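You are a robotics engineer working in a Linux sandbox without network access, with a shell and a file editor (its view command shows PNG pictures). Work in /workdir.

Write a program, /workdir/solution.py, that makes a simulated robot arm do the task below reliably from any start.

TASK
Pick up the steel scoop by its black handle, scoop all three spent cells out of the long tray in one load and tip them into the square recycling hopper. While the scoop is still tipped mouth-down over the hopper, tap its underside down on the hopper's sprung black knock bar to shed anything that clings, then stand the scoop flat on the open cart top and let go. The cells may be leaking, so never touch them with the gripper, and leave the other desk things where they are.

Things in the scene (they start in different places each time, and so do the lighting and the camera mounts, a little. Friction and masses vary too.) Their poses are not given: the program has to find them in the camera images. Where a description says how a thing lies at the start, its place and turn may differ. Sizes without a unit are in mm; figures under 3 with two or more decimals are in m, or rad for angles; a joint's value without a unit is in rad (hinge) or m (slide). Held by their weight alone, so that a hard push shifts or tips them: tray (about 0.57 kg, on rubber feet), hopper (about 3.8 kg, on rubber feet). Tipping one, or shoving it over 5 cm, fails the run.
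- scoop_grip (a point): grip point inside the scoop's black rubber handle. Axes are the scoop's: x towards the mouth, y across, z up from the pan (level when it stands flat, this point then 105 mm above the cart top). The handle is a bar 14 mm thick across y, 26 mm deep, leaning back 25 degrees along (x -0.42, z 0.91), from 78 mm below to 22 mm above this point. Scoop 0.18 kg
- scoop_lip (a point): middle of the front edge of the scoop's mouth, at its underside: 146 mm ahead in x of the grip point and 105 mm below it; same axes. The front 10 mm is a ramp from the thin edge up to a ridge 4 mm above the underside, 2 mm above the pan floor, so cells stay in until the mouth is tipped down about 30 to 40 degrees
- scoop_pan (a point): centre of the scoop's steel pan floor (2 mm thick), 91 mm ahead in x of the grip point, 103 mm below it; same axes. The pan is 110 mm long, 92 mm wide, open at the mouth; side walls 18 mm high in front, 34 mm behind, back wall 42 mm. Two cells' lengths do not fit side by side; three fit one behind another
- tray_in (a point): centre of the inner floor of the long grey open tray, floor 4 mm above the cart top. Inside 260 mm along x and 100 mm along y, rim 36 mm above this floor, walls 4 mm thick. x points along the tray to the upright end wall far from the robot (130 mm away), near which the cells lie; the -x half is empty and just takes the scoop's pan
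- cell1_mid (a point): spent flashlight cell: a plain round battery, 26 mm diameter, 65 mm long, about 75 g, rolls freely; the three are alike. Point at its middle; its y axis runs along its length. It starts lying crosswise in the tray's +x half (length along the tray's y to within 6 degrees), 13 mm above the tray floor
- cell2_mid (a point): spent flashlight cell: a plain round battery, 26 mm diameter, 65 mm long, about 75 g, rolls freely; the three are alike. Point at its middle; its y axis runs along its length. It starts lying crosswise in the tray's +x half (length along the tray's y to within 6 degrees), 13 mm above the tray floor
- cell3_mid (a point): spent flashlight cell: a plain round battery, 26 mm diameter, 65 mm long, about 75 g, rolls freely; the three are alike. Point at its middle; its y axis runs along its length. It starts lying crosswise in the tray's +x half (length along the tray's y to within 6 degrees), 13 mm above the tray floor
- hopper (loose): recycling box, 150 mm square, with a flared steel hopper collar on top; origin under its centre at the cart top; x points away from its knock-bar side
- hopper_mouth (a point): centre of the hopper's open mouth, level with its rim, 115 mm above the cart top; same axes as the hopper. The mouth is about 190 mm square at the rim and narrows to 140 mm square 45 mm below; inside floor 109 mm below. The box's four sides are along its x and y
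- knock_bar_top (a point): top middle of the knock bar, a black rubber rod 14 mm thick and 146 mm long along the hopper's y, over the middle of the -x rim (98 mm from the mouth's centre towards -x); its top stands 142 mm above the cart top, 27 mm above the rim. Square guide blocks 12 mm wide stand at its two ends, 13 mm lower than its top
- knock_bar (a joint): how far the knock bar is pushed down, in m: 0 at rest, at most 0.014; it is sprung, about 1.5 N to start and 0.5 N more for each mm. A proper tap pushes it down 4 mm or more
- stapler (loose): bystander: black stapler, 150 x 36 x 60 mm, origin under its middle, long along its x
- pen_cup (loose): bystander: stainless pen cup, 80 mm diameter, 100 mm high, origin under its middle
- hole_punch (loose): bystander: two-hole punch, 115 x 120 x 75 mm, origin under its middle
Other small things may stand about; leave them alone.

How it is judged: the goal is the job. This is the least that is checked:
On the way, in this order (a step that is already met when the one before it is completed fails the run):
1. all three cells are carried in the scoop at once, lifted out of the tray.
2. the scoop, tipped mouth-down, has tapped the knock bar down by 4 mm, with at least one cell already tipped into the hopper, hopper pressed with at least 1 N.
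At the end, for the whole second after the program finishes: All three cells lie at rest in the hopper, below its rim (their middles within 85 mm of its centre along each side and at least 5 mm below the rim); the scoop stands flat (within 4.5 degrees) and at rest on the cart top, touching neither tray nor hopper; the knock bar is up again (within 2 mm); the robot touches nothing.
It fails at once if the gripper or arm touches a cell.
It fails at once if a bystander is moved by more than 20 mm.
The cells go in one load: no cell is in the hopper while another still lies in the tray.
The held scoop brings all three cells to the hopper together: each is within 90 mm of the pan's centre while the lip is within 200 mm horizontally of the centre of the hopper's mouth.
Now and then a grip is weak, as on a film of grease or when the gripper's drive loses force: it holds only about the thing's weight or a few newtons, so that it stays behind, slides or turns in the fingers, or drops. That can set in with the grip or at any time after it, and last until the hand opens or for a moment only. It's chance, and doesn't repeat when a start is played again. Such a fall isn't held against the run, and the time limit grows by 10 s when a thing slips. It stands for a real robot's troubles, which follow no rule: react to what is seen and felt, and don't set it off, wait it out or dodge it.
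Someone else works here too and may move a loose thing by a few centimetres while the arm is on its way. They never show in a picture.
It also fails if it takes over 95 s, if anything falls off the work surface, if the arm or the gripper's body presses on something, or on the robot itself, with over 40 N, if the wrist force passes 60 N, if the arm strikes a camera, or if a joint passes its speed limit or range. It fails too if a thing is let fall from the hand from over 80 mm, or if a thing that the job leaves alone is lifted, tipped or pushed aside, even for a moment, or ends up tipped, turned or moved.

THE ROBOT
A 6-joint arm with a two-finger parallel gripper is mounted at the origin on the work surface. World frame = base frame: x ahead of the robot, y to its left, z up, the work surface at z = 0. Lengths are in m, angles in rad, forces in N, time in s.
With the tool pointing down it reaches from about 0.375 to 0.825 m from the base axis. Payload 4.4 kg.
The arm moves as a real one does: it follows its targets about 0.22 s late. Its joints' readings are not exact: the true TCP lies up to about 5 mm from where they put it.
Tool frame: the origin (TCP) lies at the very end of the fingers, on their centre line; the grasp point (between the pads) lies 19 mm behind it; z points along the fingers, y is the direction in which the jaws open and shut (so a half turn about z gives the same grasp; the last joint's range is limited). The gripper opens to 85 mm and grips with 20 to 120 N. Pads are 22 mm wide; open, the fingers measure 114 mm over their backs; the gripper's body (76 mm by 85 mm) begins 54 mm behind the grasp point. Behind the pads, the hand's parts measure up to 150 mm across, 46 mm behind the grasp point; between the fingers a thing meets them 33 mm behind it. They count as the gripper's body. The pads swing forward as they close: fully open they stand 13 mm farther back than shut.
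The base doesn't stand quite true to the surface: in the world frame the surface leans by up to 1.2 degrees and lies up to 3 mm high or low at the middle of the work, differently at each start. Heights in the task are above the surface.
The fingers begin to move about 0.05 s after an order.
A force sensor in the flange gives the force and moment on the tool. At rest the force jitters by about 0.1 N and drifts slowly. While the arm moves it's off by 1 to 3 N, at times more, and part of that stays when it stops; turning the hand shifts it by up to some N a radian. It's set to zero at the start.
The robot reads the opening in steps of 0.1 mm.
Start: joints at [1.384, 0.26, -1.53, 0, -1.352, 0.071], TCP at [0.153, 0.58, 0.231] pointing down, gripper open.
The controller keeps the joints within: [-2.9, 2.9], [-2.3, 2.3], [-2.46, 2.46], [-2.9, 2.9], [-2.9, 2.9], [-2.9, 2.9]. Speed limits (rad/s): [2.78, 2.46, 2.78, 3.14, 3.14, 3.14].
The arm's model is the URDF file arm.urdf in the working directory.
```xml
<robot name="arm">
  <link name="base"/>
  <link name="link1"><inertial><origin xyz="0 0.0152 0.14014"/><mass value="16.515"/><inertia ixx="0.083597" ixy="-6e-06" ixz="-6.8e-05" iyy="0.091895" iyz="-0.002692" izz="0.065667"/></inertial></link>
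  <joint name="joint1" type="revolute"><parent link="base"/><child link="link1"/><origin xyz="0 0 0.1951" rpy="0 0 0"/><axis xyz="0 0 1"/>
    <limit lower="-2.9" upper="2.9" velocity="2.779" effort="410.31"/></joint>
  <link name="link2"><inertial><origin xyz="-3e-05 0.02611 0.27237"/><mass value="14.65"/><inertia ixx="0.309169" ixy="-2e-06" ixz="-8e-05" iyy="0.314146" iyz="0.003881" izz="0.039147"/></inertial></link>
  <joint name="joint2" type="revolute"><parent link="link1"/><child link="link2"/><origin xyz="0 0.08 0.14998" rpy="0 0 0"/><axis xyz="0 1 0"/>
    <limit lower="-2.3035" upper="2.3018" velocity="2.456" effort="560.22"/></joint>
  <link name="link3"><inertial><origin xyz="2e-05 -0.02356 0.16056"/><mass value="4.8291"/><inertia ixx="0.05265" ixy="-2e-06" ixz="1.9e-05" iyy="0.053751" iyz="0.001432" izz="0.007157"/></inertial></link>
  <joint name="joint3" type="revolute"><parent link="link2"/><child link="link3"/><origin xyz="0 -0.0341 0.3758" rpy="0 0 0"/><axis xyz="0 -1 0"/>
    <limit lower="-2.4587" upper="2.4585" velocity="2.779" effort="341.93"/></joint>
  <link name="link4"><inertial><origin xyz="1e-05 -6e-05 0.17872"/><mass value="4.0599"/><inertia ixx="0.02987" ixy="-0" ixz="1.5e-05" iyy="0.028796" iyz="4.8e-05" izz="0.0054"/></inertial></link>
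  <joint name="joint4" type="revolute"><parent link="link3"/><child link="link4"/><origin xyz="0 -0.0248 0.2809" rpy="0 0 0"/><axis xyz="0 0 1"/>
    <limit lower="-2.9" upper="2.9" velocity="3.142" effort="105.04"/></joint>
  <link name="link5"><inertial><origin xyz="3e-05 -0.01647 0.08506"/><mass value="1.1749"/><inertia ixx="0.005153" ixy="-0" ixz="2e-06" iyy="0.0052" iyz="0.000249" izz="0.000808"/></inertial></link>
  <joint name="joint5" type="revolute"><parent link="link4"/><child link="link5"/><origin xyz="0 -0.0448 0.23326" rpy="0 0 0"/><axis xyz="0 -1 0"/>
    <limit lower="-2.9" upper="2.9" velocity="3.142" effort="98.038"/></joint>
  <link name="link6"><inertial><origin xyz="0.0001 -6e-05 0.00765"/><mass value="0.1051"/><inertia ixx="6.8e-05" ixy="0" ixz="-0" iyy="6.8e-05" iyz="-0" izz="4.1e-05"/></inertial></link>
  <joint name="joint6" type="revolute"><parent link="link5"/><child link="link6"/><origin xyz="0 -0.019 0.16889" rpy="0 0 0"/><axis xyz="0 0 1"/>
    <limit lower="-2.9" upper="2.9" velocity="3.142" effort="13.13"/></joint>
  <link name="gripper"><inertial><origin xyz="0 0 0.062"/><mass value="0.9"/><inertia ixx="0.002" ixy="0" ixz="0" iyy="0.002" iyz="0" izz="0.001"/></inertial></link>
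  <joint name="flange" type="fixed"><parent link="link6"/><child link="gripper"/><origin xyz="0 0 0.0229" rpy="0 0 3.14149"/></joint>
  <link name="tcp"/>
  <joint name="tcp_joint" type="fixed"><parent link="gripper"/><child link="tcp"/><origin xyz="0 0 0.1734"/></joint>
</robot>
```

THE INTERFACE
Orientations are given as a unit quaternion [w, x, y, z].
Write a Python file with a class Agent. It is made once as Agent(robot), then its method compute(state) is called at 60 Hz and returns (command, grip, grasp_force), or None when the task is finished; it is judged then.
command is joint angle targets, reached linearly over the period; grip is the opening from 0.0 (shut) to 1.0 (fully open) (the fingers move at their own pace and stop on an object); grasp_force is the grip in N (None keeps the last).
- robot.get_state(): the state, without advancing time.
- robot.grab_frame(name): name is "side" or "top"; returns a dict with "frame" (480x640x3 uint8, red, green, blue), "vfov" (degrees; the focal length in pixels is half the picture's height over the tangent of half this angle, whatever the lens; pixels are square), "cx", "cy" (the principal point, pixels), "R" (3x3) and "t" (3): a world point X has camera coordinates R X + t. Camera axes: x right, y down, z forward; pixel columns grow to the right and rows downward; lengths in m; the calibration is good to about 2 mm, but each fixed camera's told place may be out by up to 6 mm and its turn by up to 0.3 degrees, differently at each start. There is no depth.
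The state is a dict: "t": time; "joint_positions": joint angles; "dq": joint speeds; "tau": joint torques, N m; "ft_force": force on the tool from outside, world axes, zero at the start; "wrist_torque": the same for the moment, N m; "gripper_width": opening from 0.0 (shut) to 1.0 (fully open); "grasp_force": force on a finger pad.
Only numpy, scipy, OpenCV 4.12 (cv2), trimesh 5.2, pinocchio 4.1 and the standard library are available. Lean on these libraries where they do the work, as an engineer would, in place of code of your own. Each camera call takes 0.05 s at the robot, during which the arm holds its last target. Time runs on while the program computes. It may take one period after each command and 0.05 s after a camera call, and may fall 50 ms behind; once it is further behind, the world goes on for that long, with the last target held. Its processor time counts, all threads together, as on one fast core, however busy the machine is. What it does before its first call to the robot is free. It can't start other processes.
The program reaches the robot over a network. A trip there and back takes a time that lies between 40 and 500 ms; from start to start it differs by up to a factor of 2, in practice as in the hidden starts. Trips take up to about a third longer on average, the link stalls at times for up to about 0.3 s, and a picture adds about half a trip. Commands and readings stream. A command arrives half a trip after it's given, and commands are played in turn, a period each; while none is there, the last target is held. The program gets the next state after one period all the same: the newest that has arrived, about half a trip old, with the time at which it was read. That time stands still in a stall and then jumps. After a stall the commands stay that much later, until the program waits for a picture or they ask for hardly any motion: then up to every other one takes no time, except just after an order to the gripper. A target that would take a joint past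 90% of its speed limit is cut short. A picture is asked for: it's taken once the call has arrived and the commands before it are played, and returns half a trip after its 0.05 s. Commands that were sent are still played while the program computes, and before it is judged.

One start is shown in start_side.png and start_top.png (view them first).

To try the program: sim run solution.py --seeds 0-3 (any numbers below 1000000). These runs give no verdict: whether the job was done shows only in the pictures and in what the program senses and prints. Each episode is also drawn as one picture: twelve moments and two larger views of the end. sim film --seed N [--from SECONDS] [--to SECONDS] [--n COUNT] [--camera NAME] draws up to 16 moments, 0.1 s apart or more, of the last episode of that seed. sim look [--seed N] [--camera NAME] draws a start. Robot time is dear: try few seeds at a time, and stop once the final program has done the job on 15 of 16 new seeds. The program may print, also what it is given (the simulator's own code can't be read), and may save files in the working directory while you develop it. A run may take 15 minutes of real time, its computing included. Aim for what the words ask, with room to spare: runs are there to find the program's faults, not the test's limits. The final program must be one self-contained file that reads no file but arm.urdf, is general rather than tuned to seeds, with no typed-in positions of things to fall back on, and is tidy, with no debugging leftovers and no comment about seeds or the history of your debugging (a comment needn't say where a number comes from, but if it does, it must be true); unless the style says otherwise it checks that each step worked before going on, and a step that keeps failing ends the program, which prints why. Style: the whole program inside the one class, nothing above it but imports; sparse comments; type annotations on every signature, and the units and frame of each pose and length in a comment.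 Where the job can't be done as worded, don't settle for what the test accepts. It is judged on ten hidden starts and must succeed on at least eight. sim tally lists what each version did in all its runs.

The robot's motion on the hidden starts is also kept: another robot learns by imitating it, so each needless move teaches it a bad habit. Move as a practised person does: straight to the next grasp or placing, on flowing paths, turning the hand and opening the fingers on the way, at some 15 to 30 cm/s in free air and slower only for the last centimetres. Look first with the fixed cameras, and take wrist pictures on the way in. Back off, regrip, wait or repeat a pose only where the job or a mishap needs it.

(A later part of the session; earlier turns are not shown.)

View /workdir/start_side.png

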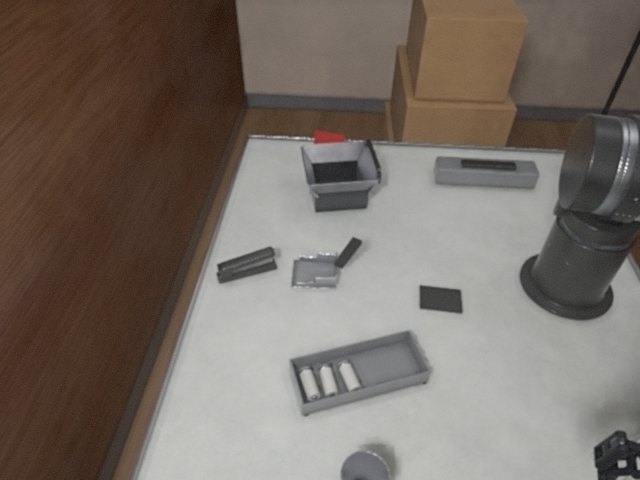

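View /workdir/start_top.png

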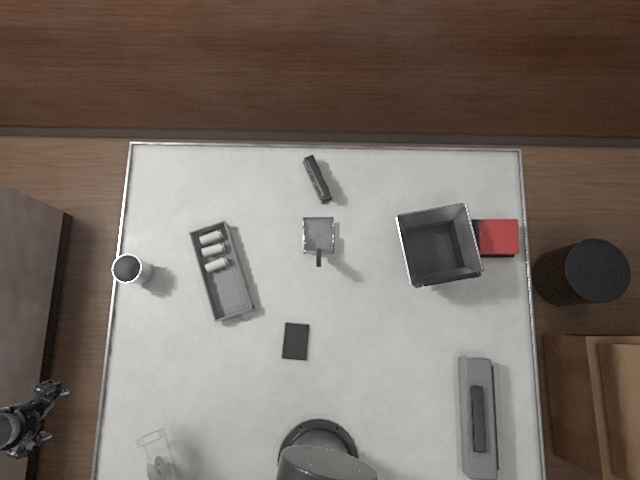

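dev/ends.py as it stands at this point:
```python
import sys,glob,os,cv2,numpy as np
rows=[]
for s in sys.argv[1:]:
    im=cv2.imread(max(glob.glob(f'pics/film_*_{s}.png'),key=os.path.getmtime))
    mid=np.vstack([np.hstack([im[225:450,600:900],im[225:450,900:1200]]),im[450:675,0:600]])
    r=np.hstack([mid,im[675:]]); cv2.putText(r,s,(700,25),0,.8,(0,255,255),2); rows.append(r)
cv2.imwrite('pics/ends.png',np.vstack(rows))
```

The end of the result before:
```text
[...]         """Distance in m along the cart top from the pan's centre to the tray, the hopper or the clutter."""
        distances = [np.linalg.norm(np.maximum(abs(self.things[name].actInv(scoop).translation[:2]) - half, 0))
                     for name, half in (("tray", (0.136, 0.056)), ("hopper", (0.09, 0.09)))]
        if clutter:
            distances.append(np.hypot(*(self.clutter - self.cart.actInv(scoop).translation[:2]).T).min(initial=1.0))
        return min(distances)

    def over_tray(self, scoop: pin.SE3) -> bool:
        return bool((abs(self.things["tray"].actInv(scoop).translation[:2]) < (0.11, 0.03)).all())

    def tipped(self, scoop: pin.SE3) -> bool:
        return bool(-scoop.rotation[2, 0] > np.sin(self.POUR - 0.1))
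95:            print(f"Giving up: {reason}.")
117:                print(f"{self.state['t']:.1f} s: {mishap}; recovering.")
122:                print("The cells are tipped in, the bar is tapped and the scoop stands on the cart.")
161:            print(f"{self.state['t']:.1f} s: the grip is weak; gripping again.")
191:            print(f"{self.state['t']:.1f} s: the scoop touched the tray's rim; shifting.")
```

```bash
cd /workdir; md5sum solution.py > /tmp/final.md5; sim run solution.py --seeds 300-303 | sed 's/(forces smoothed.*limit)//'; python3 dev/ends.py 210 300 301 302 303
```

View /workdir/pics/ends.png

```text
seed 300: ran (35.46 s, 0.86 s of it while the program computed)
  peaks : {'wrist_N': 11.96, 'joint_speed': 0.4}; upsets: ['scoop was moved 15 mm at 3.6 s']
  printed:
    12.0 s: the grip on the handle gave way; recovering.
    The cells are tipped in, the bar is tapped and the scoop stands on the cart.
seed 301: ran (29.99 s, 0.73 s of it while the program computed)
  peaks : {'wrist_N': 13.74, 'joint_speed': 0.48}; upsets: ['scoop was moved 23 mm at 3.7 s']
  printed:
    The cells are tipped in, the bar is tapped and the scoop stands on the cart.
seed 302: ran (30.48 s, 0.87 s of it while the program computed)
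  peaks : {'wrist_N': 8.91, 'joint_speed': 0.42}; upsets: ['scoop was moved 35 mm at 4.3 s']
  printed:
    The cells are tipped in, the bar is tapped and the scoop stands on the cart.
seed 303: ran (31.23 s, 0.75 s of it while the program computed)
  peaks : {'wrist_N': 9.02, 'joint_speed': 0.41}
  printed:
    The cells are tipped in, the bar is tapped and the scoop stands on the cart.
seed 300 drawn, picture: /workdir/pics/film_120_300.png
seed 301 drawn, picture: /workdir/pics/film_120_301.png
seed 302 drawn, picture: /workdir/pics/film_120_302.png
seed 303 drawn, picture: /workdir/pics/film_120_303.png
4 run
```

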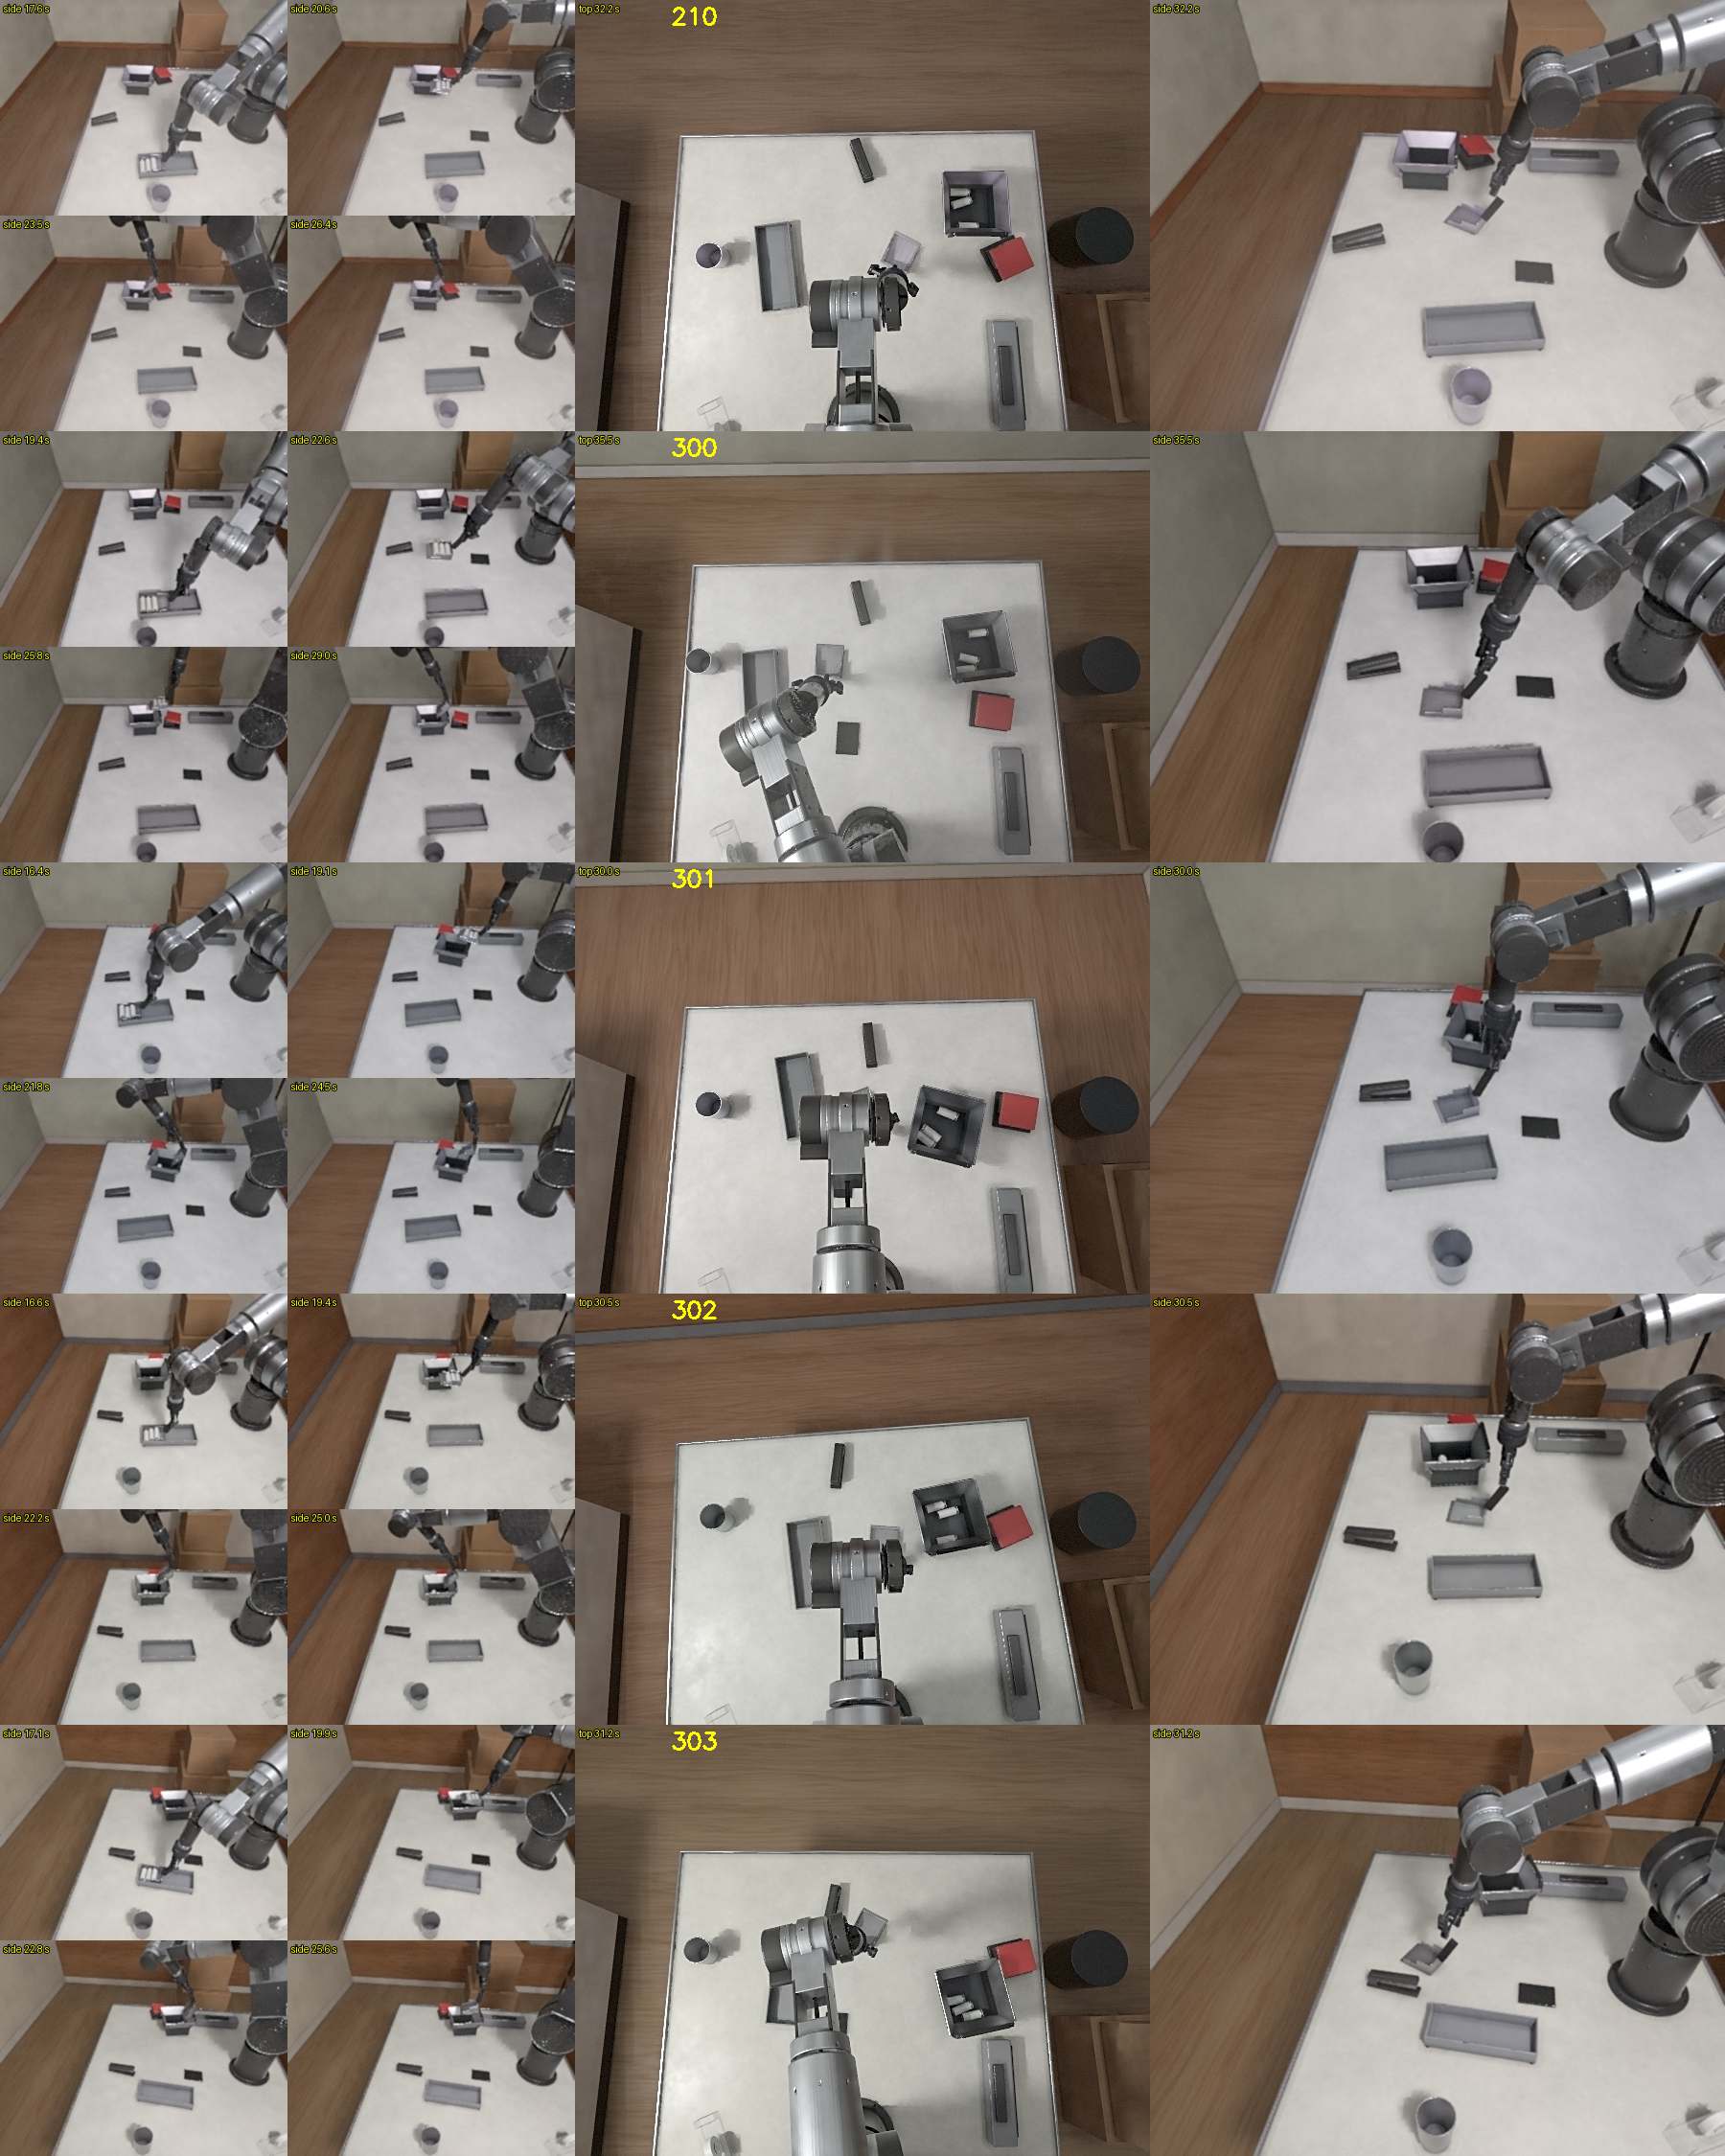

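```bash
cd /workdir; sim run solution.py --seeds 304-307 | sed 's/(forces smoothed.*limit)//'; python3 dev/ends.py 304 305 306 307
```

View /workdir/pics/ends.png

```text
seed 304: ran (29.94 s, 0.72 s of it while the program computed)
  peaks : {'wrist_N': 15.5, 'joint_speed': 0.51}
  printed:
    The cells are tipped in, the bar is tapped and the scoop stands on the cart.
seed 305: ran (33.1 s, 0.78 s of it while the program computed)
  peaks : {'wrist_N': 12.73, 'joint_speed': 0.42}; upsets: ['scoop was moved 32 mm at 3.7 s']
  printed:
    11.5 s: the scoop touched the tray's rim; shifting.
    The cells are tipped in, the bar is tapped and the scoop stands on the cart.
seed 306: ran (32.02 s, 0.88 s of it while the program computed)
  peaks : {'wrist_N': 6.76, 'joint_speed': 0.53}; upsets: ['scoop was moved 31 mm at 4.0 s']
  printed:
    The cells are tipped in, the bar is tapped and the scoop stands on the cart.
seed 307: ran (31.26 s, 0.77 s of it while the program computed)
  peaks : {'wrist_N': 10.67, 'joint_speed': 0.45}
  printed:
    The cells are tipped in, the bar is tapped and the scoop stands on the cart.
seed 304 drawn, picture: /workdir/pics/film_124_304.png
seed 305 drawn, picture: /workdir/pics/film_124_305.png
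seed 306 drawn, picture: /workdir/pics/film_124_306.png
seed 307 drawn, picture: /workdir/pics/film_124_307.png
4 run
```

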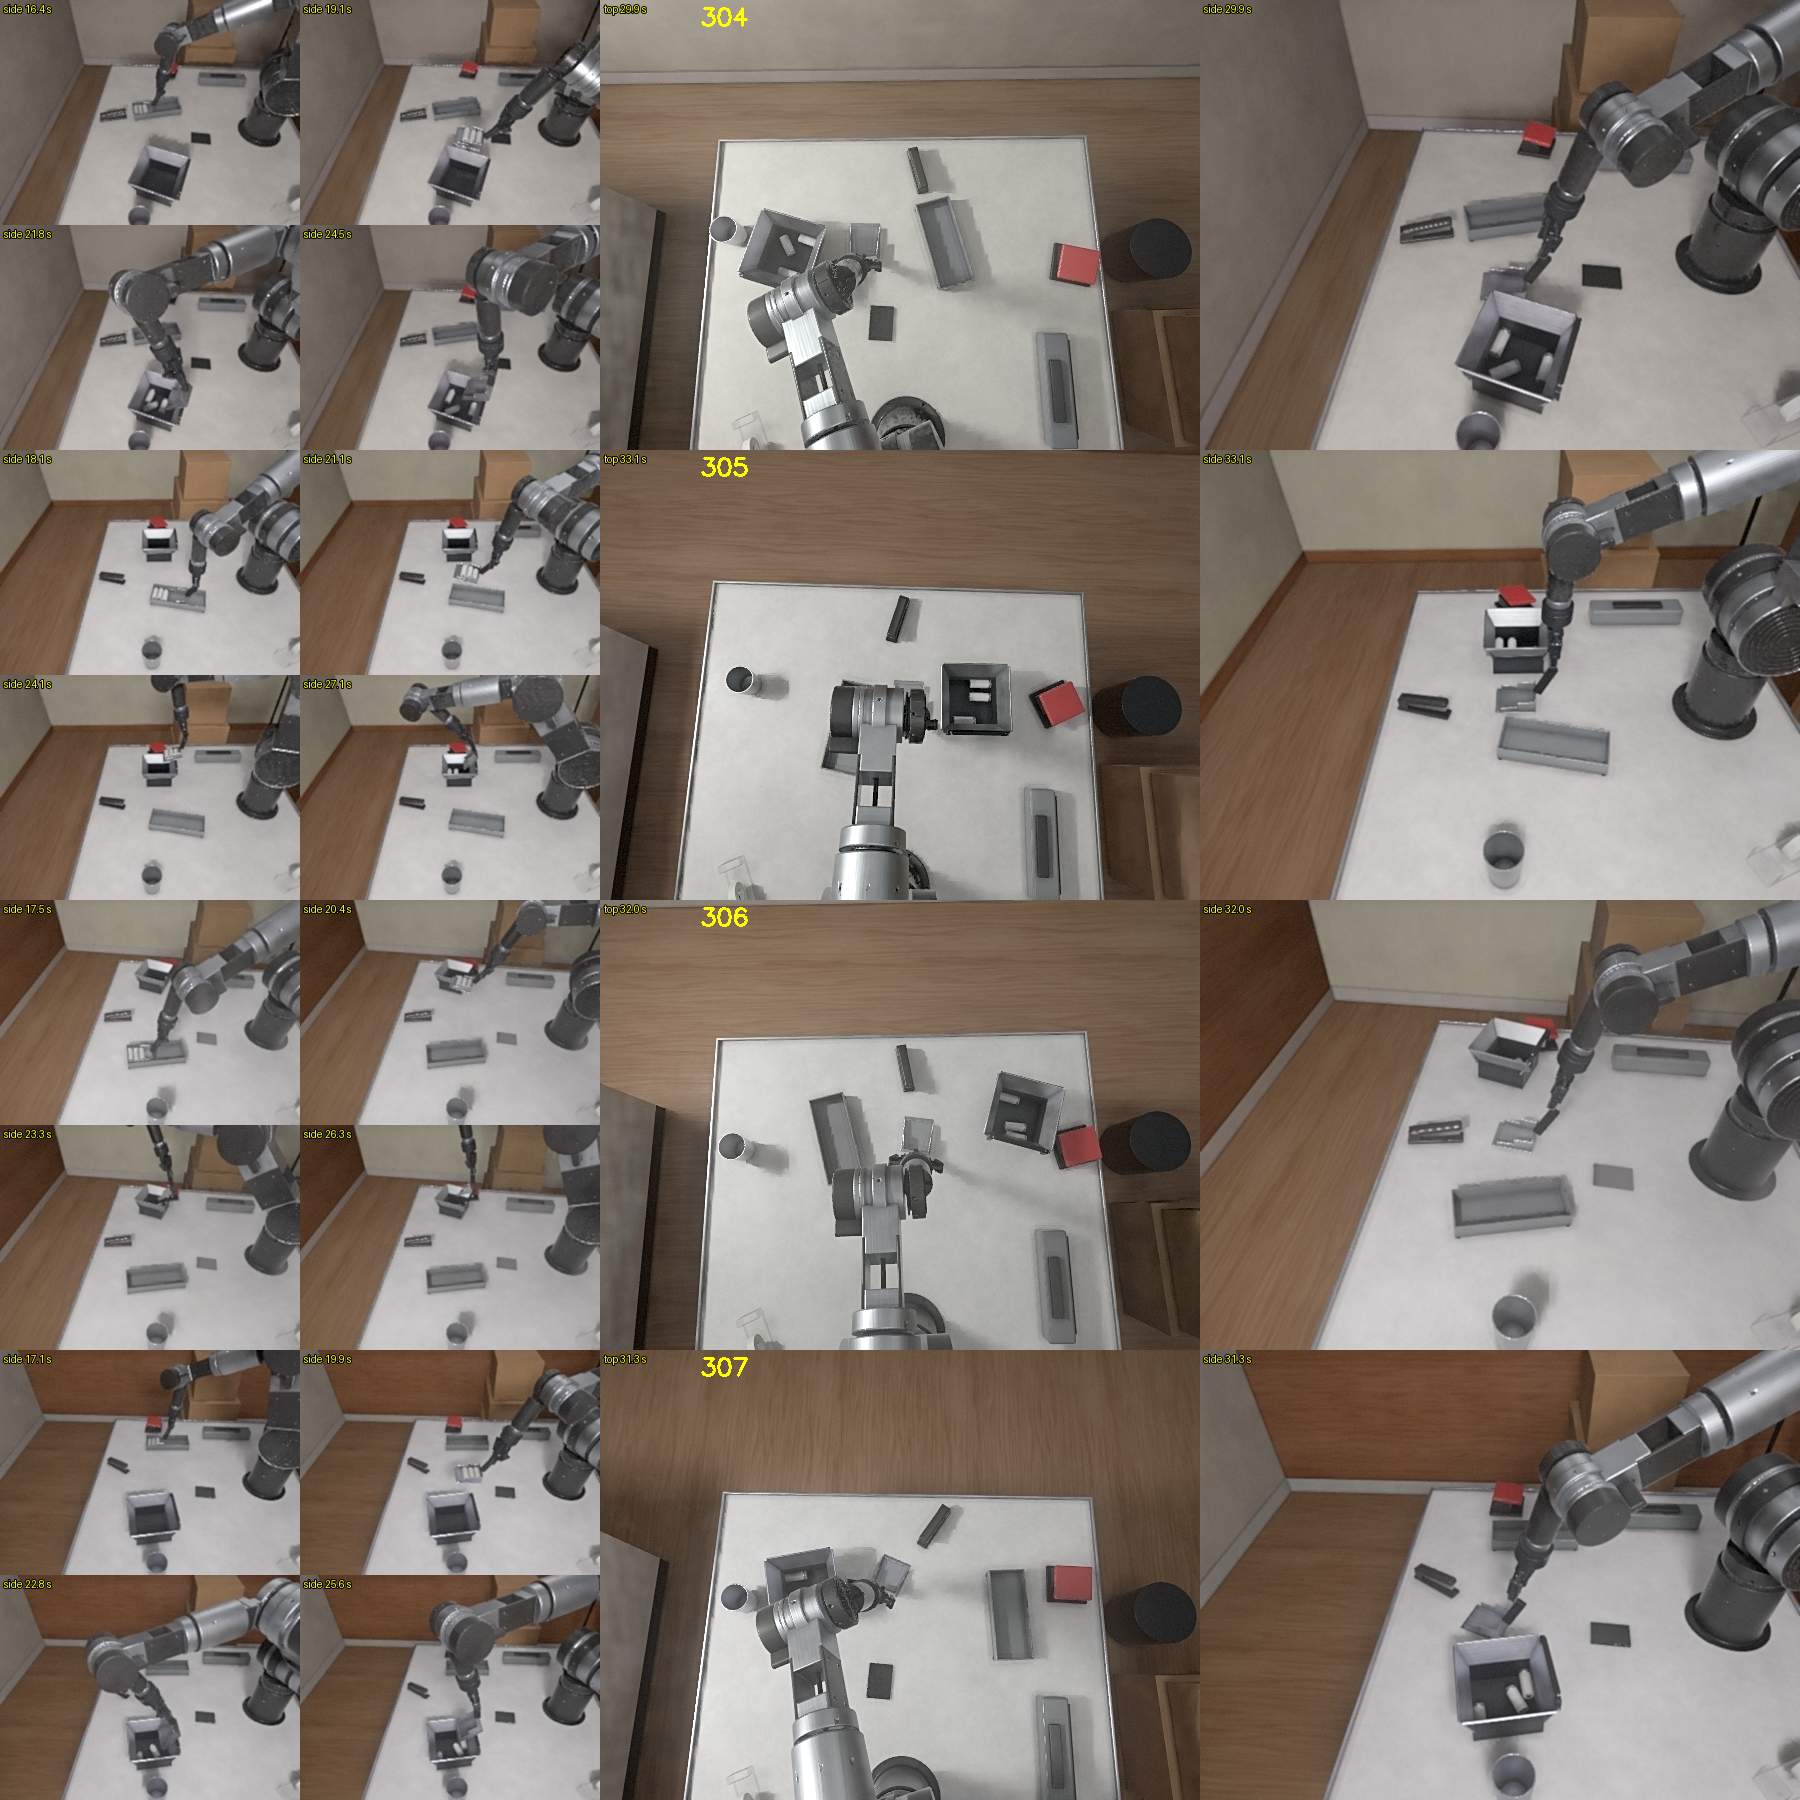

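```bash
cd /workdir; sim run solution.py --seeds 308-311 | sed 's/(forces smoothed.*limit)//'; python3 dev/ends.py 308 309 310 311
```

View /workdir/pics/ends.png

```text
seed 308: ran (31.57 s, 0.83 s of it while the program computed)
  peaks : {'wrist_N': 6.7, 'joint_speed': 0.36}; upsets: ['scoop was moved 21 mm at 4.5 s']
  printed:
    The cells are tipped in, the bar is tapped and the scoop stands on the cart.
seed 309: ran (30.29 s, 0.65 s of it while the program computed)
  peaks : {'wrist_N': 17.42, 'joint_speed': 0.43}
  printed:
    The cells are tipped in, the bar is tapped and the scoop stands on the cart.
seed 310: ran (27.97 s, 0.64 s of it while the program computed)
  peaks : {'wrist_N': 7.61, 'joint_speed': 0.58}
  printed:
    The cells are tipped in, the bar is tapped and the scoop stands on the cart.
seed 311: ran (30.0 s, 0.72 s of it while the program computed)
  peaks : {'wrist_N': 9.45, 'joint_speed': 0.48}
  printed:
    The cells are tipped in, the bar is tapped and the scoop stands on the cart.
seed 308 drawn, picture: /workdir/pics/film_128_308.png
seed 309 drawn, picture: /workdir/pics/film_128_309.png
seed 310 drawn, picture: /workdir/pics/film_128_310.png
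seed 311 drawn, picture: /workdir/pics/film_128_311.png
4 run
```

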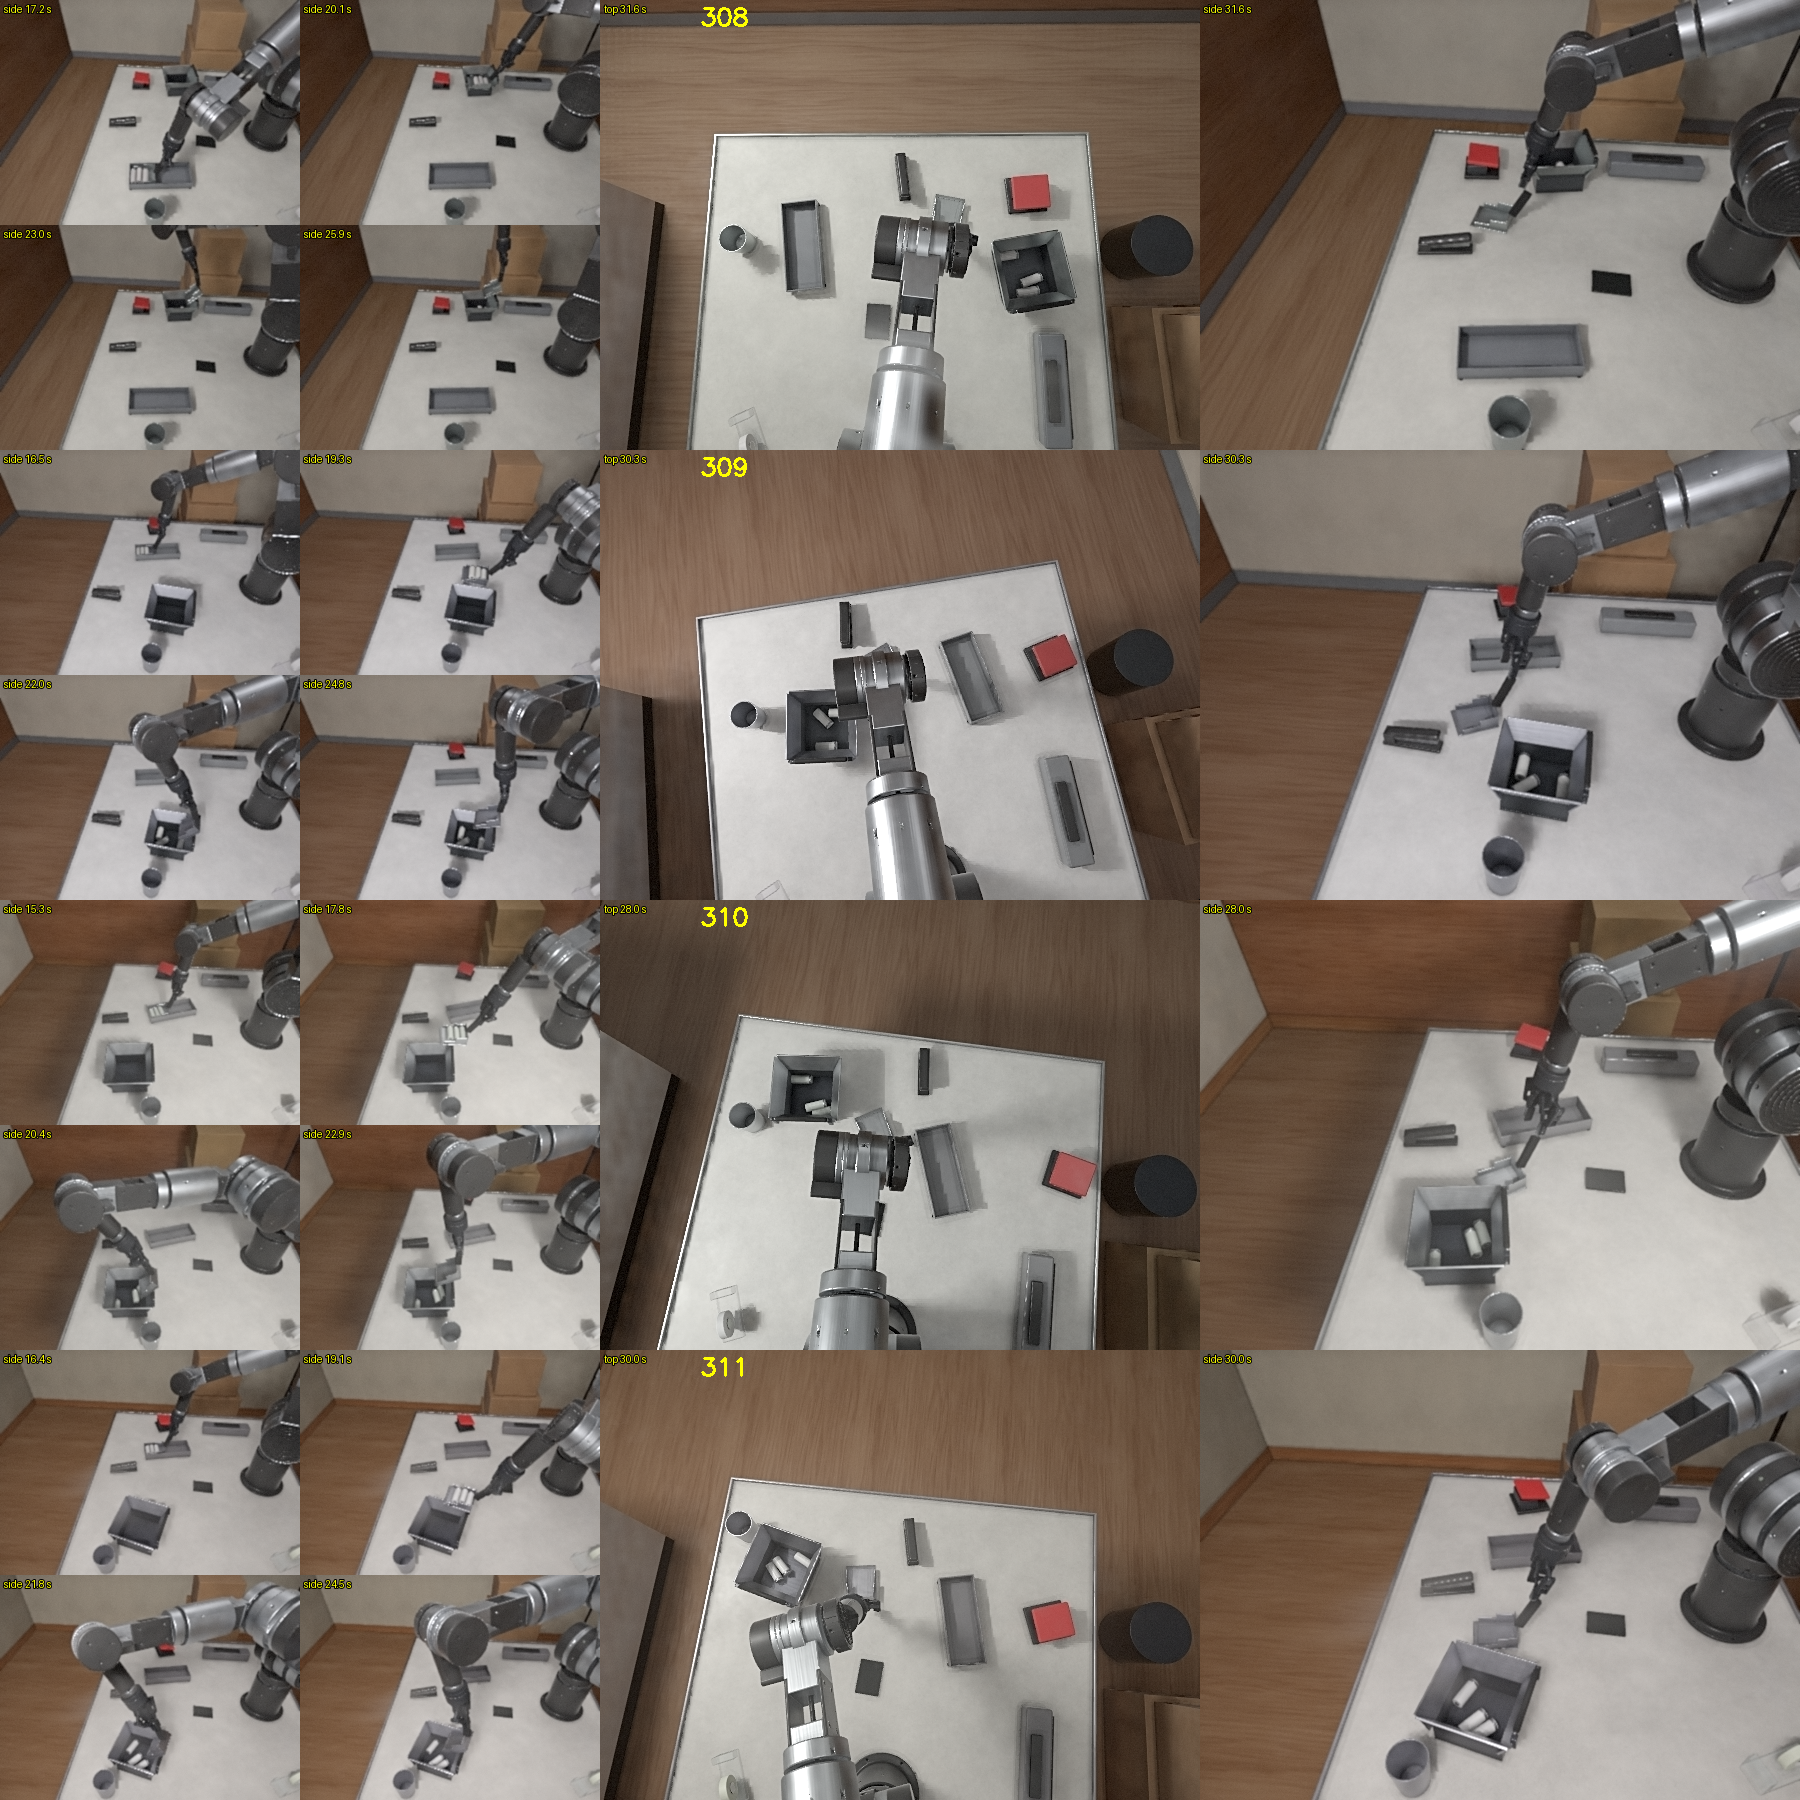

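```bash
cd /workdir; sim run solution.py --seeds 312-315 | sed 's/(forces smoothed.*limit)//'; python3 dev/ends.py 312 313 314 315; md5sum -c /tmp/final.md5; sim tally | tail -12
```

View /workdir/pics/ends.png

```text
seed 312: ran (30.77 s, 0.64 s of it while the program computed)
  peaks : {'wrist_N': 10.97, 'joint_speed': 0.54}; upsets: ['scoop was moved 31 mm at 4.4 s']
  printed:
    The cells are tipped in, the bar is tapped and the scoop stands on the cart.
seed 313: ran (29.91 s, 0.71 s of it while the program computed)
  peaks : {'wrist_N': 10.27, 'joint_speed': 0.53}; upsets: ['scoop was moved 16 mm at 3.6 s']
  printed:
    The cells are tipped in, the bar is tapped and the scoop stands on the cart.
seed 314: ran (30.59 s, 0.63 s of it while the program computed)
  peaks : {'wrist_N': 10.43, 'joint_speed': 0.48}; upsets: ['scoop was moved 18 mm at 4.2 s']
  printed:
    The cells are tipped in, the bar is tapped and the scoop stands on the cart.
seed 315: ran (29.58 s, 0.73 s of it while the program computed)
  peaks : {'wrist_N': 10.08, 'joint_speed': 0.47}
  printed:
    The cells are tipped in, the bar is tapped and the scoop stands on the cart.
seed 312 drawn, picture: /workdir/pics/film_132_312.png
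seed 313 drawn, picture: /workdir/pics/film_132_313.png
seed 314 drawn, picture: /workdir/pics/film_132_314.png
seed 315 drawn, picture: /workdir/pics/film_132_315.png
4 run
solution.py: OK
version 8, dev/grab.py: 36 runs, on seeds 12-47; peak wrist force 0 N, highest fall 0 mm, largest shift of a thing to be left alone 0 mm
version 9, dev/inj_a.py: 1 runs, on seeds 12; peak wrist force 11 N, highest fall 105 mm, largest shift of a thing to be left alone 0 mm
version 10, dev/inj_b.py: 1 runs, on seeds 13; peak wrist force 21 N, highest fall 7 mm, largest shift of a thing to be left alone 0 mm
version 11, dev/inj_c.py: 1 runs, on seeds 15; peak wrist force 28 N, highest fall 92 mm, largest shift of a thing to be left alone 0 mm
version 12, dev/inj_e.py: 1 runs, on seeds 23; peak wrist force 9 N, highest fall 102 mm, largest shift of a thing to be left alone 0 mm
version 13, dev/inj_d.py: 1 runs, on seeds 13; peak wrist force 11 N, highest fall 107 mm, largest shift of a thing to be left alone 0 mm
version 14, dev/inj_f.py: 1 runs, on seeds 23; peak wrist force 15 N, highest fall 106 mm, largest shift of a thing to be left alone 0 mm
version 15, dev/w.py: 4 runs, on seeds 36-39; peak wrist force 14 N, highest fall 127 mm, largest shift of a thing to be left alone 0 mm
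version 16, dev/w.py: 14 runs, on seeds 36,40-47,106,210; peak wrist force 42 N, highest fall 120 mm, largest shift of a thing to be left alone 0 mm
version 17, solution.py: 8 runs, on seeds 100-107; peak wrist force 51 N, highest fall 118 mm, largest shift of a thing to be left alone 0 mm
version 18, solution.py: 12 runs, on seeds 200-211; peak wrist force 24 N, highest fall 121 mm, largest shift of a thing to be left alone 0 mm
version 19, solution.py as it stands: 17 runs, on seeds 210,300-315; peak wrist force 17 N, highest fall 117 mm, largest shift of a thing to be left alone 0 mm
```

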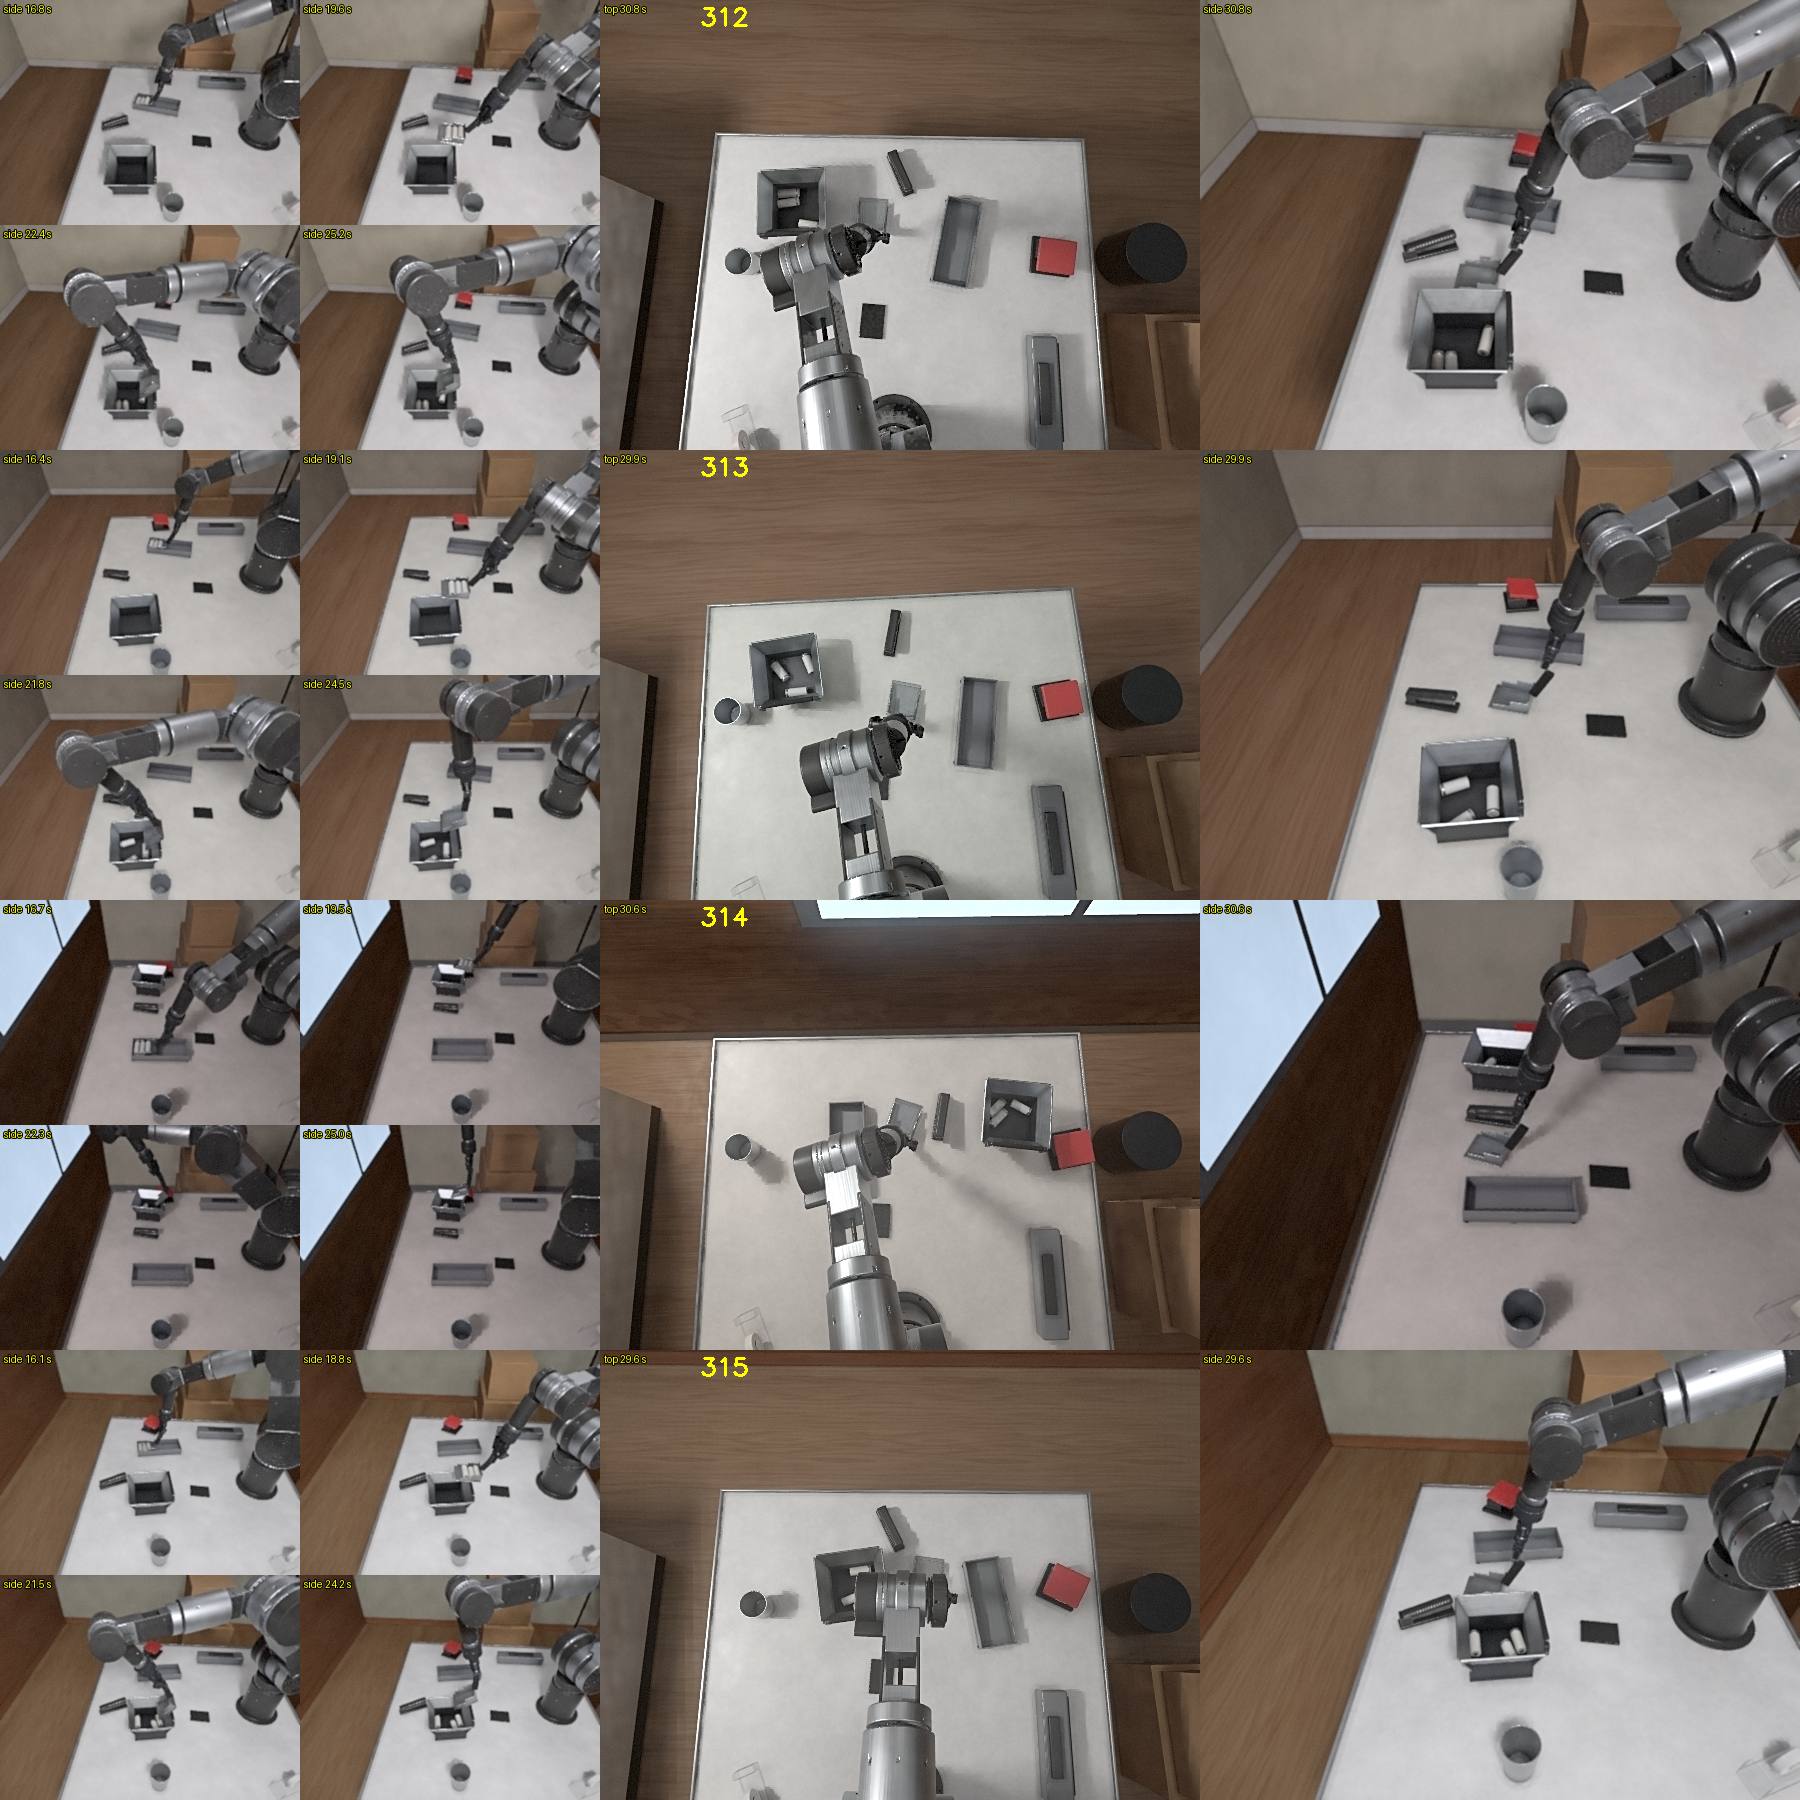

